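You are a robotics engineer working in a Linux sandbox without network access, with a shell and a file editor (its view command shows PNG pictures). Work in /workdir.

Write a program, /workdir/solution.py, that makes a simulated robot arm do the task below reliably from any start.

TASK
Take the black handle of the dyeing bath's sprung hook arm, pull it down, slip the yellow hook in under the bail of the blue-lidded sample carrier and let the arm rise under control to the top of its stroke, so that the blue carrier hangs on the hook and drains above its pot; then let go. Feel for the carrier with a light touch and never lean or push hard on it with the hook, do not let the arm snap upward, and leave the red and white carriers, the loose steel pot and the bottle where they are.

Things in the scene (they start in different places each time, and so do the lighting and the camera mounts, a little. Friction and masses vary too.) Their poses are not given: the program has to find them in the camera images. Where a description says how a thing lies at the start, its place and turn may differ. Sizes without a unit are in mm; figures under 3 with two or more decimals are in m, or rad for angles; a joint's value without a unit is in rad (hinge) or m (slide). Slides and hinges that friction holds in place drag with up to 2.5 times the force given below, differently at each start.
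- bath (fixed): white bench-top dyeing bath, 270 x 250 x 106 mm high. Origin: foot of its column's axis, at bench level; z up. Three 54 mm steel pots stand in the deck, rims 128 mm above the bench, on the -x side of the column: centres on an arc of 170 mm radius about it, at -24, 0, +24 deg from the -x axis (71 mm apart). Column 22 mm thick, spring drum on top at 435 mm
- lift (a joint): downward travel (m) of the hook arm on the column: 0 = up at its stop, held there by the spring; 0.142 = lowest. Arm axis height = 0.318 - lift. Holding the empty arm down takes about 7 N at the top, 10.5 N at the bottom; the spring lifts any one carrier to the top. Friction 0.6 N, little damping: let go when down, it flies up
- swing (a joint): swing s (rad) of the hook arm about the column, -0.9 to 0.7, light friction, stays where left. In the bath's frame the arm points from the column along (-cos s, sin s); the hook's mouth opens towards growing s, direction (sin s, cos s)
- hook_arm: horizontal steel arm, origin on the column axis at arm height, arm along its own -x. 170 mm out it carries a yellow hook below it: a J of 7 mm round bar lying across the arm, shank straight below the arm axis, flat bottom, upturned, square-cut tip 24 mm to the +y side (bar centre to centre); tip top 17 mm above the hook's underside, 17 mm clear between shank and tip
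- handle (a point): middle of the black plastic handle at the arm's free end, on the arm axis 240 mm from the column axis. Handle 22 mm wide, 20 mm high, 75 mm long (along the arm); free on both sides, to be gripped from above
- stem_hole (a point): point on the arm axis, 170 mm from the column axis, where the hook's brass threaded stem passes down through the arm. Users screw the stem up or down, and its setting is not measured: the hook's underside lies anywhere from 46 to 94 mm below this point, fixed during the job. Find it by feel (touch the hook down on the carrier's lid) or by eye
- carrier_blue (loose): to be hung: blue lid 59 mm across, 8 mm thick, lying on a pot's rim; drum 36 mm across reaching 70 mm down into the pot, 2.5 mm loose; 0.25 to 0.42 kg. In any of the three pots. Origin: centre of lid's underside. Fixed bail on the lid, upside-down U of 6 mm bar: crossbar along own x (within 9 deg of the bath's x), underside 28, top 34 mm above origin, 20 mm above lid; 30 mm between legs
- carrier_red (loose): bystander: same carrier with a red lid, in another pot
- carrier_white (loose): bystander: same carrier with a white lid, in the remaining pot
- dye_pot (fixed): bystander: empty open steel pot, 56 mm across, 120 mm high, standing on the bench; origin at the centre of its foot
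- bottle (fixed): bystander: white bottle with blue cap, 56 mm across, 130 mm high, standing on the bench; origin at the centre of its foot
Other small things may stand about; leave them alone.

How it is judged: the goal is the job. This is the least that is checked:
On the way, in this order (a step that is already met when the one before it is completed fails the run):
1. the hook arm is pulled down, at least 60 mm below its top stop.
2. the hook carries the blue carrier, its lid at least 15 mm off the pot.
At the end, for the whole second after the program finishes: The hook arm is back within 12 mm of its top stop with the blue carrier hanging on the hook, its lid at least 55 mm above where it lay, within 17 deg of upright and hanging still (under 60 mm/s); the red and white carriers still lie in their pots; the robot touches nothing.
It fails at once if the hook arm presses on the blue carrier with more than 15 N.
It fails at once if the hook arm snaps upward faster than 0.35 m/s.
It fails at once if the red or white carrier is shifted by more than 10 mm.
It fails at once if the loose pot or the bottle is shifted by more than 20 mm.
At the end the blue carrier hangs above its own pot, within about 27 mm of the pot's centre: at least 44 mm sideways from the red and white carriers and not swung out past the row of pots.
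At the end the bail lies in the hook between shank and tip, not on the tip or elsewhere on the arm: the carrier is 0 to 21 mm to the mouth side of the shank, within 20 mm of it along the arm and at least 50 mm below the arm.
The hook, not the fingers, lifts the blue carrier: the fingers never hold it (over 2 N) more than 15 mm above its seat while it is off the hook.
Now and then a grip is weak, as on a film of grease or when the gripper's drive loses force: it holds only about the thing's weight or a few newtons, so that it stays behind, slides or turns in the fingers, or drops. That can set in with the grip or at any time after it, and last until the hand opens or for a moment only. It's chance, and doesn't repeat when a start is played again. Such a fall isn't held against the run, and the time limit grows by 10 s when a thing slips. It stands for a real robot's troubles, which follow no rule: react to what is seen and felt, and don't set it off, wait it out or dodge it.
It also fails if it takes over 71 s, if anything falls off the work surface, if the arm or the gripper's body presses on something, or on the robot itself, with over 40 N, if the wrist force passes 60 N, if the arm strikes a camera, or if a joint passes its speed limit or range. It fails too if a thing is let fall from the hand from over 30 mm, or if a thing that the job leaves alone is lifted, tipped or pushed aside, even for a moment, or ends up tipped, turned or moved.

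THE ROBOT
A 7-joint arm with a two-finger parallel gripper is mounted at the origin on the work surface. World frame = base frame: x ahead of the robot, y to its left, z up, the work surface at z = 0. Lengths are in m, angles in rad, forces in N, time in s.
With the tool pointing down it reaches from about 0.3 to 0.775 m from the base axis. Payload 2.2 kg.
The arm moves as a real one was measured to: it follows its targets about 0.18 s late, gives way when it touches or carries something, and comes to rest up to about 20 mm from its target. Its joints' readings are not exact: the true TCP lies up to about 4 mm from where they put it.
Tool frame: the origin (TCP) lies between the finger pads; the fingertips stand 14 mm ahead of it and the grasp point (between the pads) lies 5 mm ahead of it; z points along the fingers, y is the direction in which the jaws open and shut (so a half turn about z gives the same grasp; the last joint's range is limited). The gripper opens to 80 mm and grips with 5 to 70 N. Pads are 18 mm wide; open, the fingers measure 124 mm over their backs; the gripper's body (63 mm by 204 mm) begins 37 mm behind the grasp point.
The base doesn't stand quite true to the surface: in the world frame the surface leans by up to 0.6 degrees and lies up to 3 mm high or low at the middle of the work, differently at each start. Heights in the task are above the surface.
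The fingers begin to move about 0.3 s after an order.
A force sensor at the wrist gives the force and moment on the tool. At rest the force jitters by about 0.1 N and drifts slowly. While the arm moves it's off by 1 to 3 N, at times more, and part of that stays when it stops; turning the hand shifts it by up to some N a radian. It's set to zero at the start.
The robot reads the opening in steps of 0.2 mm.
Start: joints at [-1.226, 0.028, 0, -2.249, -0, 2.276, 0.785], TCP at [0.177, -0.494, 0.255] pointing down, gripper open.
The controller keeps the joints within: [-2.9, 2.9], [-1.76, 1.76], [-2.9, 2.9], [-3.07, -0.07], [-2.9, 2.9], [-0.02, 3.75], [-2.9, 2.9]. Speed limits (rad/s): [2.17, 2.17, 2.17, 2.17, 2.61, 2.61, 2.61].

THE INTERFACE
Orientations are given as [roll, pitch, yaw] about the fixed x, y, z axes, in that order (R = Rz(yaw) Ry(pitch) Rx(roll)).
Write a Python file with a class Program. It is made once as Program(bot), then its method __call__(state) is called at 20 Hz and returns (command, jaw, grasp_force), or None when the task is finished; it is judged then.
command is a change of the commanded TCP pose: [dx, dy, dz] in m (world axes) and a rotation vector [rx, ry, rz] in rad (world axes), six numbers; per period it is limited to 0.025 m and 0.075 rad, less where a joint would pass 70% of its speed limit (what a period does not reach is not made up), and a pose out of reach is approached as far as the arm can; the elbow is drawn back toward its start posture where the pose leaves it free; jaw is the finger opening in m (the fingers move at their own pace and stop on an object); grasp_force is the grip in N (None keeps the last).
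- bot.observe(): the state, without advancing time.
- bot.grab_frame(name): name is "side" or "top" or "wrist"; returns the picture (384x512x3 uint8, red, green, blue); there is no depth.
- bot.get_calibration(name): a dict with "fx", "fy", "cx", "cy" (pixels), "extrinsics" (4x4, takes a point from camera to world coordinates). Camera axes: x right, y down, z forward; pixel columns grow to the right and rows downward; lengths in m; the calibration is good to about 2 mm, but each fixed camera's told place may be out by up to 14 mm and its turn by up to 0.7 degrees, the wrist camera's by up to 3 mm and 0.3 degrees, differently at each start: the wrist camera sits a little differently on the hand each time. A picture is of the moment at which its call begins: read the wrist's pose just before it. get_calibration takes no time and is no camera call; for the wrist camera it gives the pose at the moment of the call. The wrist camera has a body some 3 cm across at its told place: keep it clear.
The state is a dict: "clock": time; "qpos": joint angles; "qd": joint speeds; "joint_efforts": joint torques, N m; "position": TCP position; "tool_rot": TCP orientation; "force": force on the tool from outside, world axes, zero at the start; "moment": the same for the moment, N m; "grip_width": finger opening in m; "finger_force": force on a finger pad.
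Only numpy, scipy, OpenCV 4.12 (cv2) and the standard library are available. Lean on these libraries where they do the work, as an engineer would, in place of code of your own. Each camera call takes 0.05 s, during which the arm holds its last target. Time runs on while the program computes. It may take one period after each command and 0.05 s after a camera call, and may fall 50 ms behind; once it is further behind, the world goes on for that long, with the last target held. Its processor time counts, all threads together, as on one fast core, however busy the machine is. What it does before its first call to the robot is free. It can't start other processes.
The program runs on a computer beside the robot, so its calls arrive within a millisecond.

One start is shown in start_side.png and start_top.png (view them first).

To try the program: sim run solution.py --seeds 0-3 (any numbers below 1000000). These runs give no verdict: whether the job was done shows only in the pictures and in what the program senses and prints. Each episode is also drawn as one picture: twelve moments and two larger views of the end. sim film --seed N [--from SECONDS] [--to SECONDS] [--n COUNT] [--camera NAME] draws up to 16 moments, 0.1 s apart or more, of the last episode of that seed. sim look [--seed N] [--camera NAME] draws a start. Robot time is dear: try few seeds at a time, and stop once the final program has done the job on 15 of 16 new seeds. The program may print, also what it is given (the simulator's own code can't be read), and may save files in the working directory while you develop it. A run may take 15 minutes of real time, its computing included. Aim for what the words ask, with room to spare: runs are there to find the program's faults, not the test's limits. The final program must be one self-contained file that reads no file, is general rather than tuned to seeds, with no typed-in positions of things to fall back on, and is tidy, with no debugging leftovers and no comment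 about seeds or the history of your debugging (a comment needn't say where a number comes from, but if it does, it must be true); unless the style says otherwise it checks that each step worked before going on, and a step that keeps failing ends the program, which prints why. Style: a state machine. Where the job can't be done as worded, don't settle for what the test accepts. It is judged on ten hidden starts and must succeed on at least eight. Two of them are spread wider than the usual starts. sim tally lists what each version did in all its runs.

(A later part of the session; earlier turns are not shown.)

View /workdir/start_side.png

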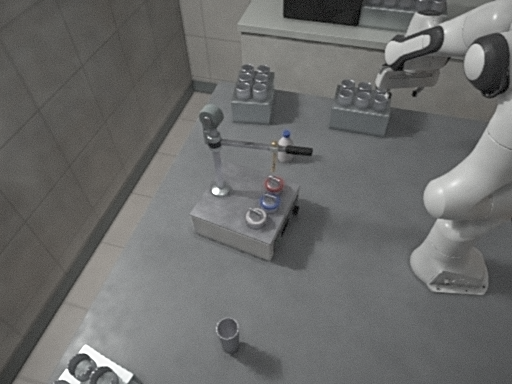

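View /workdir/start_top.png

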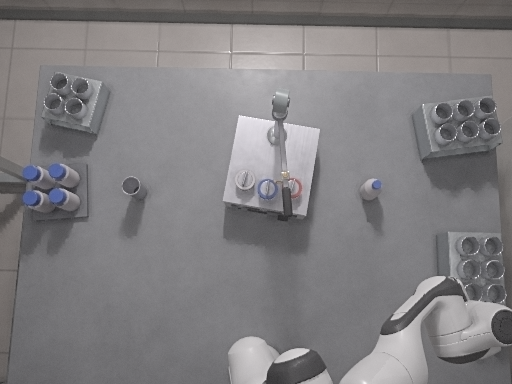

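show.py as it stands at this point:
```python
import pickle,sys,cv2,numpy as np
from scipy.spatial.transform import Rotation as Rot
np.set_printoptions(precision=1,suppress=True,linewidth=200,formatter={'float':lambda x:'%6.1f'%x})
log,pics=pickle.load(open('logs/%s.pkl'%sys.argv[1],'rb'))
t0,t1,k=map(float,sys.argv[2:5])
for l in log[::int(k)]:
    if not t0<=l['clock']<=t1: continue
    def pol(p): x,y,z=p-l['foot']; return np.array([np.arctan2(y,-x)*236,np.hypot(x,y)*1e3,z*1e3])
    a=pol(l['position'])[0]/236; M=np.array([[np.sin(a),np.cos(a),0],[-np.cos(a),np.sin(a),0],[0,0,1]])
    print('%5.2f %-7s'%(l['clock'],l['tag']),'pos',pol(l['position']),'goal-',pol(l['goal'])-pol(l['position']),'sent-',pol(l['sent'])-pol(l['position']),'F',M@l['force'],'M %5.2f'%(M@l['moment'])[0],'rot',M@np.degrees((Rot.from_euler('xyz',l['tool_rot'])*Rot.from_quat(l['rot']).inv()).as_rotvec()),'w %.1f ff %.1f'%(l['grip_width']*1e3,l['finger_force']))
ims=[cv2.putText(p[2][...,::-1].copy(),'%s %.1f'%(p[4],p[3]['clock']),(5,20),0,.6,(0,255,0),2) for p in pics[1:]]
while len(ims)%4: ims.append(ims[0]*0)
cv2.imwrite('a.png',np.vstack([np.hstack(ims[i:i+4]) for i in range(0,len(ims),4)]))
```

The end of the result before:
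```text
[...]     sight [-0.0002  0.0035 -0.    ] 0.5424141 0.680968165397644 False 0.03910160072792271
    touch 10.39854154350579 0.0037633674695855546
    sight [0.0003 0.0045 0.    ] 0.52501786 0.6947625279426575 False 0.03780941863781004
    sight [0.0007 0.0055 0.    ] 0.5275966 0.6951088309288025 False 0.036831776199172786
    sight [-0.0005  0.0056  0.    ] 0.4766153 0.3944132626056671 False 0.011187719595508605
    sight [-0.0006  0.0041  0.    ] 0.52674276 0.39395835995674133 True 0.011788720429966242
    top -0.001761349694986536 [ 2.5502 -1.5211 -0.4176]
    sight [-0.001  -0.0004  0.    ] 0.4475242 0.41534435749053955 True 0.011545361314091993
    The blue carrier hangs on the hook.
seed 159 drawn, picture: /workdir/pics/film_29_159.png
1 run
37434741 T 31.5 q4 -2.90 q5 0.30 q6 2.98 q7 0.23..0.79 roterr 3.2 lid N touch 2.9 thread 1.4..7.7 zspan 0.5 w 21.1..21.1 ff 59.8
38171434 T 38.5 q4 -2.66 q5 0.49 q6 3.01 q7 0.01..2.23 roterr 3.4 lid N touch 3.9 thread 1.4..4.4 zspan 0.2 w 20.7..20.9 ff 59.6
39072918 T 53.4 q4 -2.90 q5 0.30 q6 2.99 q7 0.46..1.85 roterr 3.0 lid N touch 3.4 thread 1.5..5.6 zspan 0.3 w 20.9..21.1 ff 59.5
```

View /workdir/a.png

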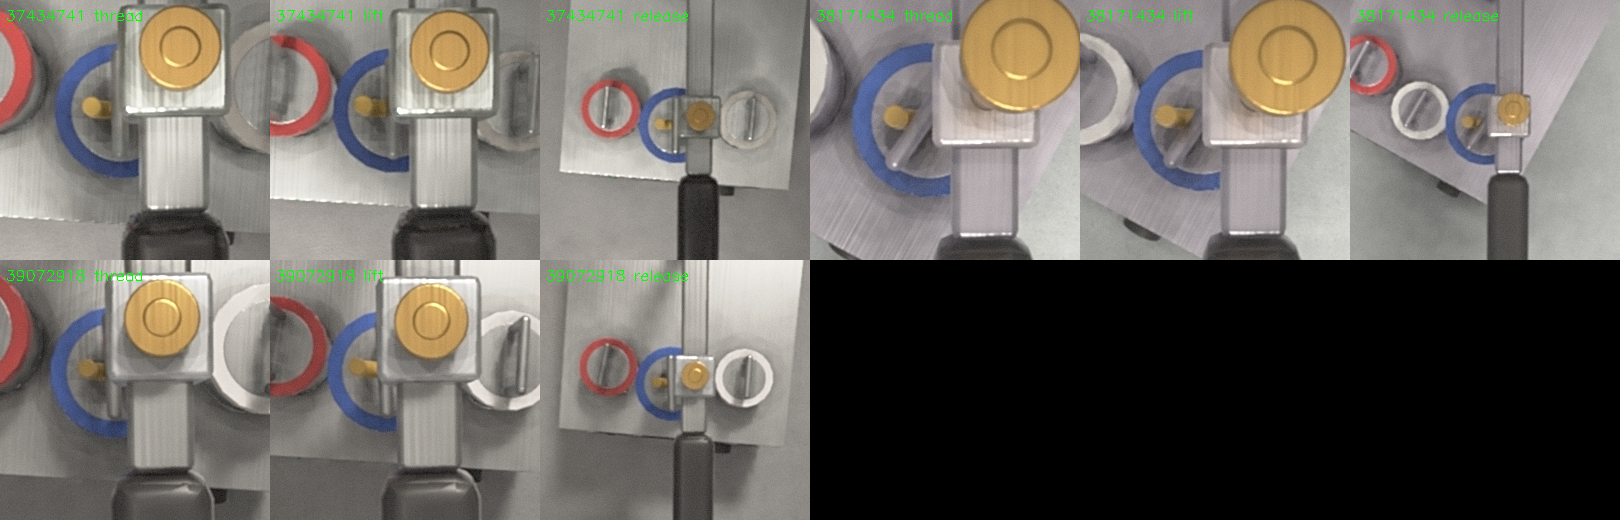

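```bash
cd /workdir; python3 show.py 37434741 19.5 24 2 | cut -c1-190; echo; python3 show.py 39072918 10.5 19 4 | cut -c1-190
```

View /workdir/a.png

```text
19.52 touch   pos [  -1.7  234.7  200.5] goal- [  -1.5    1.3   -2.7] sent- [  -1.8    9.2  -19.6] F [   1.9    2.3   11.8] M -0.10 rot [  -2.0    0.1   -0.1] w 21.1 ff 60.0
19.62 touch   pos [  -1.8  234.7  200.5] goal- [  -1.4    1.3   -2.7] sent- [  -2.0    9.3  -19.6] F [   2.0    1.9   11.5] M -0.17 rot [  -2.0    0.1   -0.1] w 21.1 ff 60.0
19.73 touch   pos [  -1.9  234.7  200.5] goal- [  -1.4    1.3   -2.7] sent- [  -2.1    9.2  -19.6] F [   1.8    1.5   11.1] M -0.23 rot [  -2.0    0.2   -0.1] w 21.1 ff 60.0
19.93 thread  pos [  -2.1  234.7  200.6] goal- [  -1.1    1.3   -2.8] sent- [  -1.9    9.1  -19.9] F [   1.8    0.9   10.5] M -0.31 rot [  -2.0    0.2   -0.0] w 21.1 ff 60.0
20.02 thread  pos [  -2.1  234.7  200.6] goal- [  -0.8    1.3   -2.8] sent- [  -1.8    8.9  -20.1] F [   1.9    0.9   10.4] M -0.29 rot [  -2.0    0.2    0.0] w 21.1 ff 60.0
20.12 thread  pos [  -2.1  234.6  200.6] goal- [  -0.3    1.4   -2.8] sent- [  -1.5    8.8  -20.2] F [   1.9    0.9   10.6] M -0.26 rot [  -2.0    0.2    0.2] w 21.1 ff 60.0
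20.23 thread  pos [  -2.1  234.6  200.6] goal- [   0.3    1.4   -2.8] sent- [  -1.0    8.8  -20.4] F [   1.8    1.2   10.6] M -0.23 rot [  -2.0    0.2    0.3] w 21.1 ff 60.0
20.32 thread  pos [  -2.1  234.6  200.6] goal- [   1.1    1.4   -2.8] sent- [  -0.1    8.9  -20.4] F [   1.9    1.5   10.8] M -0.19 rot [  -2.0    0.2    0.5] w 21.1 ff 60.0
20.43 thread  pos [  -2.1  234.6  200.6] goal- [   2.1    1.4   -2.8] sent- [   1.0    8.9  -20.5] F [   1.9    1.3   10.8] M -0.23 rot [  -2.1    0.2    0.7] w 21.1 ff 60.0
20.52 thread  pos [  -2.1  234.6  200.6] goal- [   3.1    1.4   -2.8] sent- [   2.3    8.8  -20.6] F [   1.8    1.1   10.8] M -0.27 rot [  -2.1    0.2    1.0] w 21.1 ff 60.0
20.62 thread  pos [  -2.1  234.6  200.6] goal- [   4.2    1.4   -2.8] sent- [   4.0    8.6  -20.7] F [   1.7    0.9   10.8] M -0.29 rot [  -2.1    0.3    1.3] w 21.1 ff 60.0
20.73 thread  pos [  -2.0  234.6  200.6] goal- [   5.4    1.4   -2.7] sent- [   5.7    8.8  -20.6] F [   1.0    1.7   11.2] M -0.19 rot [  -2.2    0.3    1.6] w 21.1 ff 60.0
20.82 thread  pos [  -1.7  234.6  200.5] goal- [   6.5    1.4   -2.7] sent- [   7.6    9.2  -20.4] F [  -0.5    2.4   11.8] M -0.08 rot [  -2.3    0.4    1.9] w 21.1 ff 60.0
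20.93 thread  pos [  -1.0  234.6  200.4] goal- [   7.2    1.4   -2.6] sent- [   9.0   10.2  -19.5] F [  -0.9    4.4   13.6] M  0.14 rot [  -2.4    0.4    2.0] w 21.1 ff 60.0
21.02 thread  pos [   0.4  234.6  200.2] goal- [   7.4    1.4   -2.3] sent- [   9.6   11.9  -17.6] F [  -1.5    7.2   16.3] M  0.35 rot [  -2.4    0.4    2.0] w 21.1 ff 60.0
21.12 thread  pos [   1.7  234.7  200.1] goal- [   7.6    1.3   -2.3] sent- [  10.4   13.2  -16.2] F [  -1.4    6.1   15.9] M  0.23 rot [  -2.5    0.3    2.0] w 21.1 ff 60.1
21.23 thread  pos [   4.0  234.8  200.2] goal- [   6.9    1.2   -2.4] sent- [   9.8   13.8  -15.7] F [  -1.3    4.4   13.9] M  0.06 rot [  -2.4    0.3    2.0] w 21.1 ff 60.0
21.32 thread  pos [   6.6  234.9  200.3] goal- [   5.9    1.1   -2.4] sent- [   8.6   13.7  -15.5] F [  -1.2    2.9   12.4] M -0.06 rot [  -2.4    0.2    1.9] w 21.1 ff 60.0
21.43 thread  pos [   8.9  235.1  200.3] goal- [   5.3    0.9   -2.5] sent- [   7.8   13.7  -15.4] F [  -1.2    2.2   12.3] M -0.12 rot [  -2.3    0.1    1.8] w 21.1 ff 60.0
21.52 thread  pos [  10.7  235.2  200.3] goal- [   5.2    0.8   -2.5] sent- [   7.7   13.8  -15.1] F [  -1.2    2.0   12.1] M -0.10 rot [  -2.2    0.1    1.8] w 21.1 ff 60.0
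21.62 thread  pos [  12.3  235.2  200.3] goal- [   5.3    0.8   -2.5] sent- [   7.9   14.0  -14.8] F [  -1.3    2.2   12.2] M -0.13 rot [  -2.2    0.1    1.8] w 21.1 ff 60.0
21.73 thread  pos [  14.1  235.3  200.3] goal- [   5.1    0.7   -2.5] sent- [   7.7   14.1  -14.6] F [  -1.0    2.1   11.9] M -0.15 rot [  -2.2    0.0    1.8] w 21.1 ff 60.0
21.82 thread  pos [  16.1  235.4  200.3] goal- [   4.8    0.6   -2.5] sent- [   7.4   14.1  -14.5] F [  -1.0    1.6   11.7] M -0.18 rot [  -2.2    0.0    1.7] w 21.1 ff 60.0
21.93 thread  pos [  17.9  235.5  200.3] goal- [   4.5    0.5   -2.5] sent- [   7.0   14.0  -14.5] F [  -1.1    1.4   11.3] M -0.20 rot [  -2.1   -0.0    1.7] w 21.1 ff 60.0
22.02 thread  pos [  19.7  235.6  200.3] goal- [   4.3    0.4   -2.5] sent- [   6.7   14.0  -14.4] F [  -1.2    1.7   11.2] M -0.18 rot [  -2.1   -0.0    1.7] w 21.1 ff 60.0
22.12 thread  pos [  21.3  235.7  200.3] goal- [   4.2    0.3   -2.5] sent- [   6.5   14.1  -14.4] F [  -1.2    1.7   11.3] M -0.19 rot [  -2.1   -0.1    1.6] w 21.1 ff 60.0
22.23 thread  pos [  22.9  235.8  200.3] goal- [   4.0    0.2   -2.5] sent- [   6.3   14.1  -14.3] F [  -1.2    1.7   11.4] M -0.21 rot [  -2.1   -0.1    1.6] w 21.1 ff 60.0
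22.32 thread  pos [  24.5  235.9  200.3] goal- [   3.7    0.1   -2.5] sent- [   5.9   14.0  -14.1] F [  -1.3    1.2   11.4] M -0.20 rot [  -2.1   -0.1    1.6] w 21.1 ff 60.0
22.43 thread  pos [  26.1  236.0  200.3] goal- [   3.4    0.0   -2.5] sent- [   5.6   13.8  -14.3] F [  -1.1    1.0   11.0] M -0.21 rot [  -2.1   -0.1    1.5] w 21.1 ff 60.0
22.52 thread  pos [  27.5  236.0  200.3] goal- [   3.1   -0.0   -2.5] sent- [   5.2   14.0  -14.3] F [  -1.2    1.7   11.1] M -0.19 rot [  -2.1   -0.1    1.4] w 21.1 ff 60.0
22.62 thread  pos [  28.7  236.1  200.3] goal- [   2.9   -0.1   -2.4] sent- [   5.0   14.0  -14.3] F [  -1.1    1.8   11.0] M -0.20 rot [  -2.1   -0.2    1.4] w 21.1 ff 60.0
22.73 thread  pos [  29.9  236.2  200.2] goal- [   2.5   -0.2   -2.4] sent- [   4.6   14.0  -14.2] F [  -1.0    1.7   11.5] M -0.21 rot [  -2.1   -0.2    1.3] w 21.1 ff 60.0
22.82 thread  pos [  30.9  236.2  200.2] goal- [   2.2   -0.2   -2.4] sent- [   4.2   14.0  -14.1] F [  -1.4    1.6   11.1] M -0.23 rot [  -2.1   -0.2    1.2] w 21.1 ff 60.0
22.93 thread  pos [  31.9  236.3  200.2] goal- [   1.8   -0.3   -2.4] sent- [   3.8   14.0  -14.2] F [  -1.4    1.4   10.9] M -0.23 rot [  -2.0   -0.2    1.1] w 21.1 ff 60.0
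23.02 thread  pos [  32.7  236.3  200.2] goal- [   1.3   -0.3   -2.4] sent- [   3.3   14.0  -14.4] F [  -1.5    1.5   11.0] M -0.23 rot [  -2.0   -0.2    1.1] w 21.1 ff 60.0
23.12 thread  pos [  33.3  236.4  200.2] goal- [   1.0   -0.4   -2.4] sent- [   3.0   14.0  -14.3] F [  -1.4    1.5   11.1] M -0.23 rot [  -2.0   -0.2    1.0] w 21.1 ff 60.0
23.23 thread  pos [  33.7  236.4  200.2] goal- [   0.6   -0.4   -2.4] sent- [   2.7   14.0  -14.3] F [  -1.3    1.3   11.2] M -0.24 rot [  -2.1   -0.2    0.9] w 21.1 ff 60.0
23.32 thread  pos [  34.0  236.4  200.2] goal- [   0.3   -0.4   -2.4] sent- [   2.4   13.9  -14.3] F [  -1.2    1.5   11.2] M -0.25 rot [  -2.1   -0.2    0.8] w 21.1 ff 60.0
23.43 thread  pos [  34.1  236.4  200.2] goal- [   0.2   -0.4   -2.4] sent- [   2.3   14.0  -14.3] F [  -1.2    1.6   11.2] M -0.24 rot [  -2.1   -0.2    0.8] w 21.1 ff 60.0
23.52 thread  pos [  34.1  236.4  200.2] goal- [   0.1   -0.4   -2.4] sent- [   2.2   14.0  -14.2] F [  -1.3    1.5   11.2] M -0.25 rot [  -2.1   -0.2    0.8] w 21.1 ff 60.0
23.62 thread  pos [  34.1  236.4  200.2] goal- [   0.1   -0.4   -2.4] sent- [   2.3   14.0  -14.2] F [  -1.3    1.4   11.1] M -0.25 rot [  -2.1   -0.2    0.8] w 21.1 ff 60.0
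23.73 lift    pos [  34.1  236.4  200.2] goal- [   0.1   -0.4    0.1] sent- [   2.3   14.0  -14.1] F [  -1.2    1.4   11.1] M -0.26 rot [  -2.1   -0.2    0.8] w 21.1 ff 60.0
23.88 lift    pos [  34.2  236.4  200.2] goal- [   0.1   -0.4    0.8] sent- [   2.3   14.0  -13.4] F [  -1.3    1.3   11.2] M -0.25 rot [  -2.1   -0.2    0.8] w 21.1 ff 60.0
23.98 lift    pos [  34.2  236.4  200.2] goal- [   0.1   -0.4    2.2] sent- [   2.3   14.0  -12.1] F [  -1.3    1.3   10.7] M -0.25 rot [  -2.1   -0.2    0.8] w 21.1 ff 60.0

10.67 grasp   pos [ 142.0  236.0  300.8] goal- [   0.1    0.0   -2.3] sent- [   2.8   -0.5   -2.6] F [  -1.3   -1.1   -0.3] M  0.36 rot [   0.6    0.5    0.6] w 44.9 ff 0.0
10.87 grasp   pos [ 142.0  236.0  299.2] goal- [   0.1    0.0   -2.3] sent- [   2.8   -0.5   -2.6] F [  -1.4   -0.9   -0.4] M  0.38 rot [   0.6    0.5    0.6] w 44.9 ff 0.0
11.07 grasp   pos [ 142.0  236.0  297.5] goal- [   0.1    0.0   -2.2] sent- [   2.8   -0.5   -2.6] F [  -1.7   -0.9   -0.5] M  0.38 rot [   0.6    0.5    0.6] w 44.9 ff 0.0
11.27 grasp   pos [ 142.2  235.9  296.2] goal- [  -0.1    0.1   -2.5] sent- [   2.6   -0.3   -3.1] F [  -1.6   -0.7   -0.1] M  0.37 rot [   0.6    0.5    0.6] w 44.9 ff 0.0
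11.47 grasp   pos [ 142.3  235.8  295.9] goal- [  -0.2    0.2   -3.8] sent- [   2.4   -0.1   -5.3] F [  -1.5   -1.0    0.6] M  0.36 rot [   0.5    0.5    0.6] w 44.9 ff 0.0
11.67 grasp   pos [ 142.4  235.8  295.1] goal- [  -0.3    0.2   -4.6] sent- [   2.1   -0.0   -7.2] F [  -1.7   -0.5    1.8] M  0.37 rot [   0.3    0.4    0.6] w 44.9 ff 0.0
11.87 grasp   pos [ 142.5  235.8  294.4] goal- [  -0.4    0.2    2.3] sent- [   1.9    0.1   -1.7] F [  -1.9   -0.8    2.5] M  0.33 rot [   0.2    0.3    0.6] w 44.9 ff 0.0
12.07 grasp   pos [ 142.6  235.8  294.5] goal- [  -0.4    0.2    7.9] sent- [   1.7    0.1    5.3] F [  -1.8   -0.8    2.6] M  0.30 rot [   0.3    0.2    0.6] w 44.9 ff 0.0
12.27 grasp   pos [ 143.0  235.7  295.3] goal- [  -0.9    0.3   10.4] sent- [   0.8    0.4   10.5] F [  -1.8   -0.8    1.7] M  0.36 rot [   0.2    0.1    0.7] w 44.9 ff 0.0
12.47 grasp   pos [ 143.5  235.2  297.0] goal- [  -1.4    0.8    8.7] sent- [  -0.3    1.2   10.5] F [  -1.5   -1.2   -0.5] M  0.37 rot [   0.2   -0.1    0.6] w 44.9 ff 0.0
12.67 grasp   pos [ 143.5  235.2  297.3] goal- [  -1.4    0.8    8.4] sent- [  -0.7    1.5   11.7] F [  -1.4   -1.2   -0.8] M  0.38 rot [   0.2   -0.2    0.6] w 44.9 ff 0.0
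12.87 grasp   pos [ 143.4  235.2  298.6] goal- [  -1.3    0.8    7.1] sent- [  -1.0    1.7   12.0] F [  -1.3   -1.4   -0.7] M  0.35 rot [   0.1   -0.2    0.6] w 44.9 ff 0.0
13.07 grasp   pos [ 142.9  235.5  300.3] goal- [  -0.8    0.5    5.5] sent- [  -0.6    1.5   12.0] F [  -1.3   -1.4   -0.8] M  0.36 rot [   0.0   -0.2    0.6] w 44.9 ff 0.0
13.27 grasp   pos [ 142.6  235.7  301.9] goal- [  -0.4    0.3    3.8] sent- [  -0.3    1.3   11.3] F [  -1.6   -1.2   -1.2] M  0.36 rot [  -0.0   -0.2    0.6] w 42.9 ff 0.0
13.47 grasp   pos [ 142.4  235.7  303.0] goal- [  -0.3    0.3    2.7] sent- [  -0.2    1.4   10.7] F [  -1.4   -1.0   -1.2] M  0.38 rot [  -0.1   -0.2    0.5] w 24.3 ff 0.0
13.67 grasp   pos [ 142.1  235.7  303.2] goal- [   0.0    0.3    2.5] sent- [   0.2    1.5   11.2] F [  -1.6   -1.0   -1.3] M  0.39 rot [  -0.0   -0.2    0.5] w 20.9 ff 59.9
13.92 lower   pos [ 142.1  235.7  303.4] goal- [  -0.6    0.3    2.3] sent- [  -0.3    1.5   11.7] F [  -1.6   -1.1   -1.5] M  0.40 rot [  -0.0   -0.2    0.3] w 20.9 ff 59.9
14.12 lower   pos [ 142.1  235.7  303.6] goal- [  -4.9    0.3    2.1] sent- [  -4.7    1.7   12.2] F [  -1.1   -0.8   -1.8] M  0.46 rot [   0.0   -0.2   -0.8] w 20.9 ff 59.9
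14.32 lower   pos [ 141.7  235.7  304.3] goal- [ -12.8    0.3    1.5] sent- [ -14.2    2.4   11.8] F [  -0.8    0.2   -3.0] M  0.81 rot [   0.1   -0.2   -2.6] w 20.9 ff 60.0
14.52 lower   pos [ 135.5  235.5  304.2] goal- [ -17.9    0.5    1.5] sent- [ -21.0    3.8   12.3] F [  -0.6    0.7   -3.2] M  0.89 rot [   0.2    0.3   -4.0] w 20.9 ff 59.8
14.72 lower   pos [ 122.4  235.3  305.4] goal- [ -18.5    0.7    0.4] sent- [ -21.3    4.4   11.0] F [  -0.1   -0.3   -4.8] M  0.71 rot [   0.3    1.0   -4.5] w 20.9 ff 59.9
14.92 lower   pos [ 108.7  235.0  305.1] goal- [ -20.2    1.0    0.6] sent- [ -22.8    5.1   11.5] F [   0.4   -0.8   -4.5] M  0.71 rot [   0.4    1.2   -4.9] w 20.9 ff 60.0
15.12 lower   pos [  93.0  234.6  305.4] goal- [ -21.0    1.4    0.3] sent- [ -23.5    5.5   11.2] F [   0.6   -0.5   -4.1] M  0.63 rot [   0.5    1.3   -5.1] w 20.9 ff 60.1
15.32 lower   pos [  76.0  234.2  305.5] goal- [ -20.8    1.8    0.2] sent- [ -22.8    5.5   11.1] F [  -0.0   -1.7   -4.8] M  0.46 rot [   0.6    1.3   -5.1] w 20.9 ff 60.2
15.52 lower   pos [  58.9  233.7  305.7] goal- [ -20.2    2.3    0.1] sent- [ -21.7    4.9   11.0] F [   0.7   -2.8   -5.8] M  0.35 rot [   0.8    1.4   -4.9] w 20.9 ff 60.2
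15.72 lower   pos [  42.4  233.2  305.7] goal- [ -19.1    2.8    0.1] sent- [ -20.4    4.4   11.0] F [   0.9   -3.2   -5.0] M  0.28 rot [   1.0    1.3   -4.5] w 20.9 ff 60.1
15.92 lower   pos [  27.0  232.7  305.7] goal- [ -17.4    3.3    0.0] sent- [ -18.8    3.5   11.0] F [  -0.4   -2.6   -5.6] M  0.24 rot [   1.1    1.3   -4.0] w 20.9 ff 60.1
16.12 lower   pos [  13.4  232.3  305.6] goal- [ -15.1    3.7    0.2] sent- [ -16.9    3.0   11.2] F [  -0.6   -3.0   -4.4] M  0.17 rot [   1.3    1.1   -3.3] w 20.9 ff 60.0
16.32 lower   pos [   2.5  231.9  305.3] goal- [ -12.4    4.1    0.5] sent- [ -15.2    1.6   11.7] F [  -1.5   -3.8   -3.9] M  0.04 rot [   1.3    0.9   -2.5] w 20.9 ff 60.0
16.52 lower   pos [  -5.8  231.7  305.2] goal- [  -8.5    4.3    0.5] sent- [ -12.5   -0.7   11.9] F [  -1.8   -5.4   -4.2] M -0.19 rot [   1.0    0.6   -1.4] w 20.9 ff 60.0
16.72 lower   pos [ -10.8  231.5  305.9] goal- [  -4.1    4.5   -1.0] sent- [  -9.2   -3.1   10.2] F [  -1.2   -6.2   -5.9] M -0.29 rot [   0.8    0.5   -0.3] w 20.9 ff 60.0
16.92 lower   pos [ -13.0  231.4  306.0] goal- [  -2.0    4.6   -6.8] sent- [  -7.6   -5.5    4.2] F [  -1.4   -5.0   -5.7] M -0.05 rot [   0.7    0.2    0.2] w 20.9 ff 60.0
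17.12 lower   pos [ -14.5  231.2  303.9] goal- [  -0.4    4.8  -14.4] sent- [  -5.7   -5.0   -4.9] F [  -1.2    1.1   -2.3] M  0.82 rot [   0.8    0.1    0.4] w 20.9 ff 60.0
17.32 lower   pos [ -15.3  231.1  300.8] goal- [   0.4    4.9  -23.5] sent- [  -4.5   -2.5  -16.4] F [  -1.0    3.9    3.7] M  1.03 rot [   0.6    0.1    0.6] w 20.9 ff 60.0
17.52 lower   pos [ -15.3  231.0  296.6] goal- [   0.3    5.0  -32.1] sent- [  -4.4    0.2  -26.6] F [  -0.9    3.7    7.1] M  0.73 rot [  -0.5    0.1    0.6] w 20.9 ff 60.0
17.72 lower   pos [ -15.0  230.9  287.3] goal- [   0.0    5.1  -34.5] sent- [  -4.7    1.2  -30.6] F [  -1.1    1.8    7.8] M  0.48 rot [  -1.2    0.1    0.7] w 20.9 ff 60.0
17.92 lower   pos [ -14.8  230.8  274.0] goal- [  -0.2    5.2  -30.1] sent- [  -5.0    2.2  -27.8] F [  -0.8    1.2    7.6] M  0.43 rot [  -1.3    0.1    0.7] w 20.9 ff 60.0
18.12 lower   pos [ -14.6  230.8  262.6] goal- [  -0.3    5.2  -23.1] sent- [  -5.3    3.0  -22.4] F [  -1.1    0.7    7.6] M  0.35 rot [  -1.3    0.1    0.7] w 20.9 ff 60.0
18.32 lower   pos [ -14.6  230.8  255.6] goal- [  -0.4    5.2  -16.3] sent- [  -5.5    3.9  -17.2] F [  -0.5    1.3    7.5] M  0.31 rot [  -1.2    0.1    0.7] w 20.9 ff 60.0
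18.52 lower   pos [ -14.6  230.8  253.4] goal- [  -0.4    5.2  -14.1] sent- [  -5.6    4.5  -16.6] F [  -0.9    0.9    7.6] M  0.21 rot [  -1.2    0.1    0.8] w 20.9 ff 60.0
18.72 lower   pos [ -14.6  230.8  252.9] goal- [  -0.4    5.2  -13.6] sent- [  -5.7    4.6  -17.7] F [  -0.6    0.1    7.9] M  0.11 rot [  -1.4    0.1    0.8] w 20.9 ff 60.0
18.92 restart pos [ -14.6  230.8  251.7] goal- [  -0.3    5.2  -12.3] sent- [  -5.8    4.7  -18.0] F [  -0.6    0.0    7.8] M  0.09 rot [  -1.4    0.1    0.8] w 20.9 ff 60.0
```

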